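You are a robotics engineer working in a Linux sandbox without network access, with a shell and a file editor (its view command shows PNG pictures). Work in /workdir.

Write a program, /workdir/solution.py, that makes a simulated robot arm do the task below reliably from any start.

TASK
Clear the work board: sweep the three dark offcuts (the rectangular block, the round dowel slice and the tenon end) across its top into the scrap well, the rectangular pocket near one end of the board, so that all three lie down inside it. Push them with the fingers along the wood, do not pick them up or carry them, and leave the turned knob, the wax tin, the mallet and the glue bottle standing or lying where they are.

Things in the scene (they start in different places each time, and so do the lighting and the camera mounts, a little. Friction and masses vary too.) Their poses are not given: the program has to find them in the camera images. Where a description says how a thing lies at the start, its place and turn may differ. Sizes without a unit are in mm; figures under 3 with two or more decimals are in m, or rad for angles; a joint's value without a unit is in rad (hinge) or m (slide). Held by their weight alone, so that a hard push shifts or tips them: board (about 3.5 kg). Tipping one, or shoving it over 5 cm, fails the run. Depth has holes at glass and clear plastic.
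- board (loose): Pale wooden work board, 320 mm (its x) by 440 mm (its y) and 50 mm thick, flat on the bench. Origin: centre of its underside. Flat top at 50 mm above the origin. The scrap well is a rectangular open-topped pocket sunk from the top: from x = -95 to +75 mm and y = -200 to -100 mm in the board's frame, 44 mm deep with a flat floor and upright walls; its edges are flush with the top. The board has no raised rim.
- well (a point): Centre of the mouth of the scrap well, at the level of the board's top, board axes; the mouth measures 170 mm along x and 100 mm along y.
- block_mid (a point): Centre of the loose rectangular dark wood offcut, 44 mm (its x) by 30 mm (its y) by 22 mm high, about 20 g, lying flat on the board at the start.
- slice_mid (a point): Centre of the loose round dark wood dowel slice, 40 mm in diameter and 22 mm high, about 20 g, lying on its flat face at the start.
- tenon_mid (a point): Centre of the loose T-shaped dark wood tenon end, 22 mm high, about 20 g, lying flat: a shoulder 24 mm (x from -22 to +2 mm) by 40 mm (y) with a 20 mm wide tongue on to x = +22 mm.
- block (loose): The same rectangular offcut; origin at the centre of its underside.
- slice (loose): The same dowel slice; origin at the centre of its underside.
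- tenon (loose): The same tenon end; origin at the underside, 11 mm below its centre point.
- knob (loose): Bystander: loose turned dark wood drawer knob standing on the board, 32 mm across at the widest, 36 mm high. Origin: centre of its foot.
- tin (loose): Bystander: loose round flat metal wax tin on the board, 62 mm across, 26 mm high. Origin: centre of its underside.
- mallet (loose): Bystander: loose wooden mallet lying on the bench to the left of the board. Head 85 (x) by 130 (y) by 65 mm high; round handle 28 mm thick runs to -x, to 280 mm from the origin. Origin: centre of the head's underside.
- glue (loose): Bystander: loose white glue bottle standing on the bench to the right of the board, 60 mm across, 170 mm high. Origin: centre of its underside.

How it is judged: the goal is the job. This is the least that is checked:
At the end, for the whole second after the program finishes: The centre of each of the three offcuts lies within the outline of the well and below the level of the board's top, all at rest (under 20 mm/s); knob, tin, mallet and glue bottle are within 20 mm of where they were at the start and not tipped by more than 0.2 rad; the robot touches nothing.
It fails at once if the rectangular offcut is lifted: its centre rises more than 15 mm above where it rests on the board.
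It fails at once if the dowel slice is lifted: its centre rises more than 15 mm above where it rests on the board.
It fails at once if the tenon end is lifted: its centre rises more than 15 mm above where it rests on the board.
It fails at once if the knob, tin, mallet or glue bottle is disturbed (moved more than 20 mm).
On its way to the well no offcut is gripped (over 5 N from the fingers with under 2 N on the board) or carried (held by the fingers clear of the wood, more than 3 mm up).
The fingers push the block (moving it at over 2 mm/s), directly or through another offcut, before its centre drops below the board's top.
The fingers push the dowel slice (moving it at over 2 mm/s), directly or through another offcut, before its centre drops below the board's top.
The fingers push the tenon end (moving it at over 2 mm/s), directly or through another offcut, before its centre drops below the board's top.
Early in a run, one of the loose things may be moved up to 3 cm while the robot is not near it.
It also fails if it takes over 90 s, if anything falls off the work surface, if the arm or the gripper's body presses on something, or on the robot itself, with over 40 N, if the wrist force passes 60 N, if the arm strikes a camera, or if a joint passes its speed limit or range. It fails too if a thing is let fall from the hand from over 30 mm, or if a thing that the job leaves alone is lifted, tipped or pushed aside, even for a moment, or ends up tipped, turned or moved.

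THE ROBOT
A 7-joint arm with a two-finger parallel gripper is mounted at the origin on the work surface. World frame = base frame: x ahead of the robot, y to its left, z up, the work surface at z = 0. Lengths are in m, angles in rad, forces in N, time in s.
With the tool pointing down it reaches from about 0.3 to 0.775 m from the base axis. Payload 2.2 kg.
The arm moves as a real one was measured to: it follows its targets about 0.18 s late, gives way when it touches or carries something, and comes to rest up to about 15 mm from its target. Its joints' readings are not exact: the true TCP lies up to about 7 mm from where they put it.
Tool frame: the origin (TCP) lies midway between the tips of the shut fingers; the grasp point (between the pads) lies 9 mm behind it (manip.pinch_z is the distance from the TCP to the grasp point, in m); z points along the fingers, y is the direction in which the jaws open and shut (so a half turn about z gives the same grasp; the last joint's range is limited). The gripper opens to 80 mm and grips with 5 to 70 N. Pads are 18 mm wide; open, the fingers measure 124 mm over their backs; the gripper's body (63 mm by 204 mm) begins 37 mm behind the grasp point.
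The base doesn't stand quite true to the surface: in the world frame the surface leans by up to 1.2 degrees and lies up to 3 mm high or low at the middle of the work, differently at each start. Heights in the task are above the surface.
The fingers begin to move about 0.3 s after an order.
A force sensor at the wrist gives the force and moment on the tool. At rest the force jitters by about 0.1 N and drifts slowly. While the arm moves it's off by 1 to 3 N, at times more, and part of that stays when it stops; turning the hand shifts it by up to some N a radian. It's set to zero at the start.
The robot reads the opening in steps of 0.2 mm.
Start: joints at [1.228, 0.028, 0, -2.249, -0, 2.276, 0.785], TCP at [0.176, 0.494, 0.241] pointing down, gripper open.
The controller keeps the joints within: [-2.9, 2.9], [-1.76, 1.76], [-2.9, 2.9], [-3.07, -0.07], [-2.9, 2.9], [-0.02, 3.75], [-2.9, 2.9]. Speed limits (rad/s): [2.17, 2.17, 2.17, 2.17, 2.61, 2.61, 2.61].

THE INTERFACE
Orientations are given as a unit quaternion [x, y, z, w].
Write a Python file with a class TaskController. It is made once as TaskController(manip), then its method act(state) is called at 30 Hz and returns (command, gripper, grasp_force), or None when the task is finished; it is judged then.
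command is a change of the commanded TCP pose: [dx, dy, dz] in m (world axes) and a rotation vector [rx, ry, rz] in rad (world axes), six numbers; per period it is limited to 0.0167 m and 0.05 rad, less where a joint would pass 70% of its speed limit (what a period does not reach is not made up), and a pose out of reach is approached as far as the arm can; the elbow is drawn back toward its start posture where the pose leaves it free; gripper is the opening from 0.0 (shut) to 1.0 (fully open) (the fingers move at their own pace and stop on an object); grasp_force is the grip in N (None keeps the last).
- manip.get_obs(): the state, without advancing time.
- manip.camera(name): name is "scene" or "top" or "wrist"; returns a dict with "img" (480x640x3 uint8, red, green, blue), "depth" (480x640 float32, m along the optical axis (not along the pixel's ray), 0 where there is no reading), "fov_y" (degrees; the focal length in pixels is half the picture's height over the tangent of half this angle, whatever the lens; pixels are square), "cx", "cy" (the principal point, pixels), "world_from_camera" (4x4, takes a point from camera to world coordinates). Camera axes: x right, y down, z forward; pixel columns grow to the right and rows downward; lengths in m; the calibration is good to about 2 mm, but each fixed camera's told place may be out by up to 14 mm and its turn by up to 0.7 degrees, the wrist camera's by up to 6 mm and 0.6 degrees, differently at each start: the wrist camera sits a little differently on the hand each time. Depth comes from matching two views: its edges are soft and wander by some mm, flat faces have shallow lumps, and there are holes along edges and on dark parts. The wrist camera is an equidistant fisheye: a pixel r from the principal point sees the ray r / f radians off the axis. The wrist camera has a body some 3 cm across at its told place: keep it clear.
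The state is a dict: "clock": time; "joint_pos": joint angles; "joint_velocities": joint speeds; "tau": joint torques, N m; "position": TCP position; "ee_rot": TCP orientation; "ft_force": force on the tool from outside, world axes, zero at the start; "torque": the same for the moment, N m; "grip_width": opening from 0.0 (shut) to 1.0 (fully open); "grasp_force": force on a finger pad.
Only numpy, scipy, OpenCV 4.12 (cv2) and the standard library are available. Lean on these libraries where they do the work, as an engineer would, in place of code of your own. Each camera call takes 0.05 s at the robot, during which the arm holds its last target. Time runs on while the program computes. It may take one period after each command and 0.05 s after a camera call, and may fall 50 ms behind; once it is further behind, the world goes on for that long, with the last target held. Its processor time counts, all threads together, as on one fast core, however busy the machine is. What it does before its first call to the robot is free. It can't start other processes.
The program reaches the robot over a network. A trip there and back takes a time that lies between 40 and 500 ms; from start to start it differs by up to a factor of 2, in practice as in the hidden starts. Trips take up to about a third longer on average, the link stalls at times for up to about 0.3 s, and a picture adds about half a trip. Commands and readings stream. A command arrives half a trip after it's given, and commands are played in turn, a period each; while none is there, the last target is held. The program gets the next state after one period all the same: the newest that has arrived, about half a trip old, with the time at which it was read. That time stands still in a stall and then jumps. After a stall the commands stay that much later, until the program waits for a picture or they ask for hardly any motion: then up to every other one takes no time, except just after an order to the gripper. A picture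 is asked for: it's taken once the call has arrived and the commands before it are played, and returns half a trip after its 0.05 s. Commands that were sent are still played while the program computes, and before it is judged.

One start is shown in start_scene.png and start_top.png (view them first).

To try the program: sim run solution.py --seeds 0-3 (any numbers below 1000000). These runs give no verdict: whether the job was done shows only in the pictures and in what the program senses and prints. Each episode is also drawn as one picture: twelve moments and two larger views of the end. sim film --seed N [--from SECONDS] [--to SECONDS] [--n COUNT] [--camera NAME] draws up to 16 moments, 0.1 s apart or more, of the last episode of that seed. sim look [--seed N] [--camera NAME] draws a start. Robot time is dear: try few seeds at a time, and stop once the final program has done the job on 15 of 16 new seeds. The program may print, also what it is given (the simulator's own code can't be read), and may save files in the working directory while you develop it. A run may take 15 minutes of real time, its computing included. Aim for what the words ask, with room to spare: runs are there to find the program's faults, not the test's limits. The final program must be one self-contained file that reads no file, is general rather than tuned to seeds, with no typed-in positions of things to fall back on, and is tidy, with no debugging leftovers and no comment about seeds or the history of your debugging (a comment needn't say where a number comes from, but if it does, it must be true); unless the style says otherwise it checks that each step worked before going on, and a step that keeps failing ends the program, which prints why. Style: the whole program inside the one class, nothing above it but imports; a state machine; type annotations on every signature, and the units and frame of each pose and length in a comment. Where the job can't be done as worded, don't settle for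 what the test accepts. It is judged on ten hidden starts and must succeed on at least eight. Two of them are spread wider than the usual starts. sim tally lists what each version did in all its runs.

View /workdir/start_scene.png

View /workdir/start_top.png

```bash
cd /workdir; ls -la; sim --help; sim run --help; nproc; python3 -V
```

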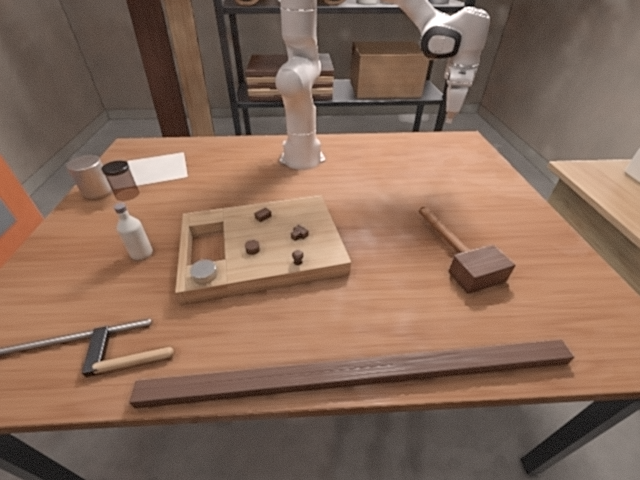

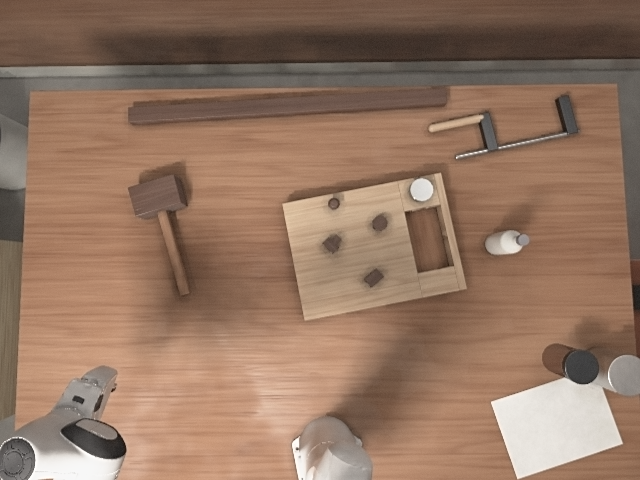

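```text
total 792
drwxr-xr-x  3 agent agent   4096 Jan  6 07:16 .
drwxr-xr-x 23 root  root    4096 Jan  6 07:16 ..
drwxr-xr-x  2 agent agent   4096 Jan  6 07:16 pics
-rw-r--r--  1 agent agent 414300 Jan  1  1970 start_scene.png
-rw-r--r--  1 agent agent 378480 Jan  1  1970 start_top.png
usage: sim [-h] {run,look,film,tally} ...

positional arguments:
  {run,look,film,tally}

options:
  -h, --help            show this help message and exit
usage: sim run [-h] [--seeds SEEDS] [--film] program

positional arguments:
  program

options:
  -h, --help     show this help message and exit
  --seeds SEEDS
  --film
4
Python 3.13.15
```

```bash
cd /workdir; sim look --help; sim film --help; for s in 1 2 3 4 5 6 7 8 9 10 11 12; do sim look --seed $s --camera top; done; ls pics
```

```text
usage: sim look [-h] [--seed SEED] [--camera CAMERA]

options:
  -h, --help       show this help message and exit
  --seed SEED
  --camera CAMERA
usage: sim film [-h] [--seed SEED] [--from START] [--to STOP] [--n N]
                [--camera CAMERA]

options:
  -h, --help       show this help message and exit
  --seed SEED
  --from START
  --to STOP
  --n N
  --camera CAMERA
picture: /workdir/pics/look_1.png
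picture: /workdir/pics/look_2.png
picture: /workdir/pics/look_3.png
picture: /workdir/pics/look_4.png
picture: /workdir/pics/look_5.png
picture: /workdir/pics/look_6.png
picture: /workdir/pics/look_7.png
picture: /workdir/pics/look_8.png
picture: /workdir/pics/look_9.png
picture: /workdir/pics/look_10.png
picture: /workdir/pics/look_11.png
picture: /workdir/pics/look_12.png
look_1.png
look_10.png
look_11.png
look_12.png
look_2.png
look_3.png
look_4.png
look_5.png
look_6.png
look_7.png
look_8.png
look_9.png
```

```bash
cd /workdir; python3 -c "
import cv2,numpy as np
ims=[cv2.imread(f'pics/look_{i}.png') for i in range(1,13)]
print(ims[0].shape)
ims=[cv2.resize(i[120:380,220:560],None,fx=1.4,fy=1.4) for i in ims]
cv2.imwrite('pics/m.png',np.vstack([np.hstack(ims[i:i+4]) for i in (0,4,8)]))"
```

View /workdir/pics/m.png

```text
(480, 640, 3)
```

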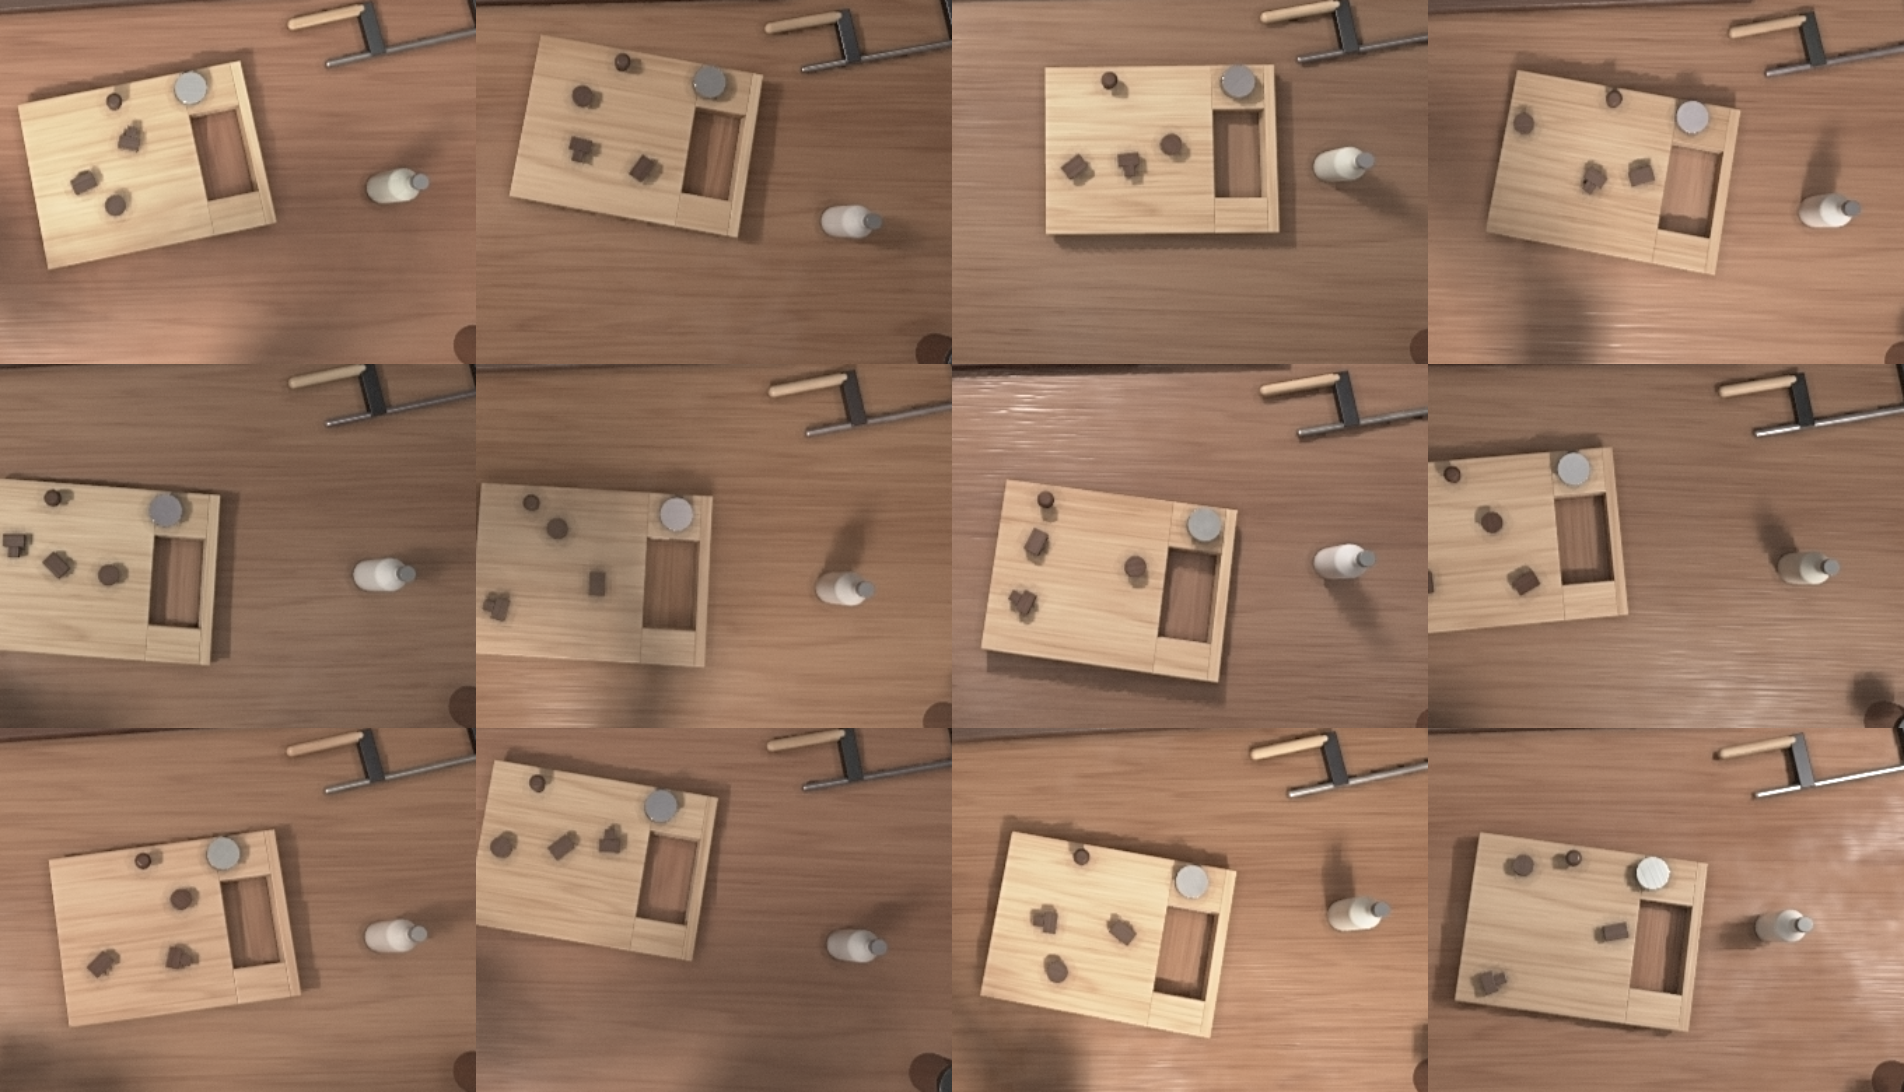

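```bash
cd /workdir; mkdir -p data; cat > probe.py <<'E'
import numpy as np, pickle, time
from scipy.spatial.transform import Rotation as R
class TaskController:
    def __init__(s, m):
        s.m=m; s.g=s.run(); s.log=[]; s.pics=[]; s.grip=0.22
    def act(s, st):
        s.st=st
        try: c=next(s.g)
        except StopIteration:
            pickle.dump((s.log,s.pics),open('data/probe_%d.pkl'%int(abs(s.pics[0][2]['world_from_camera'][0,3])*1e6),'wb')); return None
        s.log.append((dict(st),s.p.copy(),s.r.as_quat()))
        return c,s.grip,20.
    def snap(s,*names):
        for n in names:
            c=s.m.camera(n); o=s.m.get_obs(); s.pics.append((n,o,c)); print(n,s.st['clock'],o['clock'],o['position'],s.p)
    def go(s,p,yaw,T,w=1.0):
        r=R.from_euler('z',yaw)*R.from_euler('x',np.pi); p0=s.p.copy(); rv=(r*s.r.inv()).as_rotvec(); n=int(T*30); u0=0
        for i in range(n):
            u=(1-np.cos(np.pi*(i+1)/n))/2; d=(np.array(p)-p0)*(u-u0); dr=rv*(u-u0); u0=u
            s.p=s.p+d; s.r=R.from_rotvec(dr)*s.r
            yield np.r_[d,dr]
        for i in range(int(w*30)): yield np.zeros(6)
    def run(s):
        s.p=np.array(s.st['position']); s.r=R.from_quat(s.st['ee_rot']); print(s.st, s.m.pinch_z)
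        s.snap('top','scene','wrist')
        yield from s.go([.5,.05,.25],np.pi/2,2.5); s.snap('wrist','top','scene')
        yield from s.go([.5,.05,.15],np.pi/2,1.5); s.snap('wrist','top','scene')
        yield from s.go([.5,.15,.10],np.pi/2,1.5); s.snap('wrist','top','scene')
        yield from s.go([.5,-.1,.10],np.pi/2,4); s.snap('wrist')
        yield from s.go([.5,.15,.10],np.pi/2,4); s.snap('wrist')
        yield from s.go([.62,.15,.10],np.pi/2,2); s.snap('wrist')
        yield from s.go([.62,-.1,.10],np.pi/2,4); s.snap('wrist')
        yield from s.go([.5,.1,.15],-np.pi/2+1.6,2); 
        yield from s.go([.5,.1,.15],-np.pi/2,2); s.snap('wrist','top','scene')
        yield from s.go([.5,.1,.10],-np.pi/2,1); s.snap('wrist')
        yield from s.go([.5,-.1,.10],-np.pi/2,3); s.snap('wrist')
E
sim run probe.py --seeds 0-1; ls data pics
```

```text
seed 0: ran (47.38 s, 0.12 s of it while the program computed)
  peaks (forces smoothed over 0.04 s; joint_speed as a share of its limit): {'wrist_N': 0.88, 'joint_speed': 0.56}
  printed:
    {'clock': 0.0, 'joint_pos': array([ 1.22789527e+00,  2.66598781e-02,  1.09266643e-04, -2.24793676e+00,
           -4.71385710e-08,  2.27616205e+00,  7.85409243e-01]), 'joint_velocities': array([-0.00185417, -0.00031041, -0.00140009,  0.00039235,  0.00093465,
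            0.00235804,  0.00043606]), 'tau': array([ -0.14000159, -29.13143219,  -0.08070038,  20.58582904,
             0.47216528,   2.19472408,   0.22089111]), 'position': array([0.17658992, 0.49481512, 0.24202965]), 'ee_rot': array([ 8.17351968e-01,  5.76138133e-01,  6.38911384e-04, -4.52129781e-04]), 'ft_force': array([0., 0., 0.]), 'torque': array([-0.00156379, -0.00101152, -0.00235219]), 'grasp_force': 0.0, 'grip_width': 1.0002484472049689} 0.0088
    top 0.0 0.2083 [0.1765924  0.49481535 0.24202382] [0.17658992 0.49481512 0.24202965]
    scene 0.0 0.525 [0.17658769 0.49482194 0.24203451] [0.17658992 0.49481512 0.24202965]
    wrist 0.0 0.85 [0.17659665 0.49481576 0.24203078] [0.17658992 0.49481512 0.24202965]
    wrist 4.35 4.675 [0.49634621 0.04917702 0.25046529] [0.5  0.05 0.25]
    top 4.35 5.0167 [0.49635209 0.04897234 0.25038885] [0.5  0.05 0.25]
    scene 4.35 5.3 [0.49634754 0.04899771 0.250392  ] [0.5  0.05 0.25]
    wrist 7.8083 8.1 [0.50269444 0.05031417 0.15239796] [0.5  0.05 0.15]
    top 7.8083 8.4417 [0.5027015  0.05029947 0.15236291] [0.5  0.05 0.15]
    scene 7.8083 8.7417 [0.50270277 0.05033995 0.15236291] [0.5  0.05 0.15]
    wrist 11.2417 11.55 [0.49543664 0.14544844 0.1028061 ] [0.5  0.15 0.1 ]
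    top 11.2417 11.8583 [0.49543489 0.14545239 0.10280375] [0.5  0.15 0.1 ]
    scene 11.2417 12.175 [0.495434   0.1454513  0.10280246] [0.5  0.15 0.1 ]
    wrist 17.175 17.5333 [ 0.49819053 -0.09886407  0.09608864] [ 0.5 -0.1  0.1]
    wrist 22.525 23.0083 [0.49603153 0.14840048 0.10237864] [0.5  0.15 0.1 ]
    wrist 26.0167 26.375 [0.61527137 0.15184557 0.10236958] [0.62 0.15 0.1 ]
    wrist 31.3667 32.0667 [ 0.61982245 -0.09995815  0.09741611] [ 0.62 -0.1   0.1 ]
    wrist 38.0667 38.5 [0.50636381 0.10061174 0.14631285] [0.5  0.1  0.15]
    top 38.0667 38.7917 [0.50637511 0.10053347 0.14629184] [0.5  0.1  0.15]
    scene 38.0667 39.1417 [0.50635783 0.10060559 0.14629121] [0.5  0.1  0.15]
    wrist 41.1333 41.4583 [0.50071749 0.09963813 0.10113979] [0.5 0.1 0.1]
    wrist 45.4917 45.875 [ 0.4965433  -0.09717599  0.09733866] [ 0.5 -0.1  0.1]
seed 1: ran (48.13 s, 0.05 s of it while the program computed)
  peaks (forces smoothed over 0.04 s; joint_speed as a share of its limit): {'wrist_N': 0.89, 'joint_speed': 0.56}
  printed:
    {'clock': 0.0, 'joint_pos': array([ 1.22790106e+00,  2.66746552e-02,  1.01014025e-04, -2.24793901e+00,
            1.56477359e-06,  2.27617956e+00,  7.85397647e-01]), 'joint_velocities': array([-0.00156545,  0.00031796,  0.00221137,  0.00151479,  0.00114159,
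            0.00188246,  0.0011565 ]), 'tau': array([ -0.48327027, -28.73041516,  -0.40524829,  20.78661662,
             0.50200021,   2.23373167,   0.2201568 ]), 'position': array([0.17659152, 0.49481623, 0.24202245]), 'ee_rot': array([ 8.17349636e-01,  5.76141441e-01,  6.38823352e-04, -4.52678588e-04]), 'ft_force': array([0., 0., 0.]), 'torque': array([ 0.00232116, -0.00531071,  0.00157123]), 'grasp_force': 0.0, 'grip_width': 1.0002484472049689} 0.0088
    top 0.0 0.2583 [0.17659485 0.49481267 0.24202671] [0.17659152 0.49481623 0.24202245]
    scene 0.0 0.5583 [0.17659356 0.49482176 0.24202643] [0.17659152 0.49481623 0.24202245]
    wrist 0.0 0.8833 [0.17659161 0.49481782 0.24202758] [0.17659152 0.49481623 0.24202245]
    wrist 4.45 4.85 [0.49633352 0.04915581 0.25045257] [0.5  0.05 0.25]
    top 4.45 5.2333 [0.49633594 0.04897385 0.25039121] [0.5  0.05 0.25]
    scene 4.45 5.5417 [0.4963435  0.0489917  0.25040052] [0.5  0.05 0.25]
    wrist 8.0667 8.5 [0.50270033 0.05031386 0.15239273] [0.5  0.05 0.15]
    top 8.0667 8.8417 [0.50270222 0.05032688 0.15236798] [0.5  0.05 0.15]
    scene 8.0667 9.2 [0.50269816 0.05034138 0.15236929] [0.5  0.05 0.15]
    wrist 11.7 12.0583 [0.49543234 0.14545407 0.10281866] [0.5  0.15 0.1 ]
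    top 11.7 12.375 [0.49543363 0.14545521 0.10281912] [0.5  0.15 0.1 ]
    scene 11.7 12.7917 [0.49543168 0.14544945 0.1028171 ] [0.5  0.15 0.1 ]
    wrist 17.7833 18.1833 [ 0.49818554 -0.09885845  0.0960954 ] [ 0.5 -0.1  0.1]
    wrist 23.175 23.5917 [0.49602375 0.14840417 0.10237767] [0.5  0.15 0.1 ]
    wrist 26.5583 27.0083 [0.61527239 0.1518216  0.10236518] [0.62 0.15 0.1 ]
    wrist 32.0333 32.4417 [ 0.61983771 -0.09991986  0.09742678] [ 0.62 -0.1   0.1 ]
    wrist 38.4333 38.875 [0.50636957 0.10056495 0.14630621] [0.5  0.1  0.15]
    top 38.4333 39.4167 [0.5063578  0.10059935 0.14629155] [0.5  0.1  0.15]
    scene 38.4333 39.7667 [0.5063572  0.10058805 0.14629039] [0.5  0.1  0.15]
    wrist 41.7667 42.2 [0.50072174 0.09963944 0.10116181] [0.5 0.1 0.1]
    wrist 46.1833 46.6167 [ 0.49653453 -0.09718579  0.09735743] [ 0.5 -0.1  0.1]
seed 0 drawn, picture: /workdir/pics/film_2_0.png
seed 1 drawn, picture: /workdir/pics/film_2_1.png
2 run
data:
probe_470562.pkl
probe_478166.pkl

pics:
film_2_0.png
film_2_1.png
look_1.png
look_10.png
look_11.png
look_12.png
look_2.png
look_3.png
look_4.png
look_5.png
look_6.png
look_7.png
look_8.png
look_9.png
m.png
```

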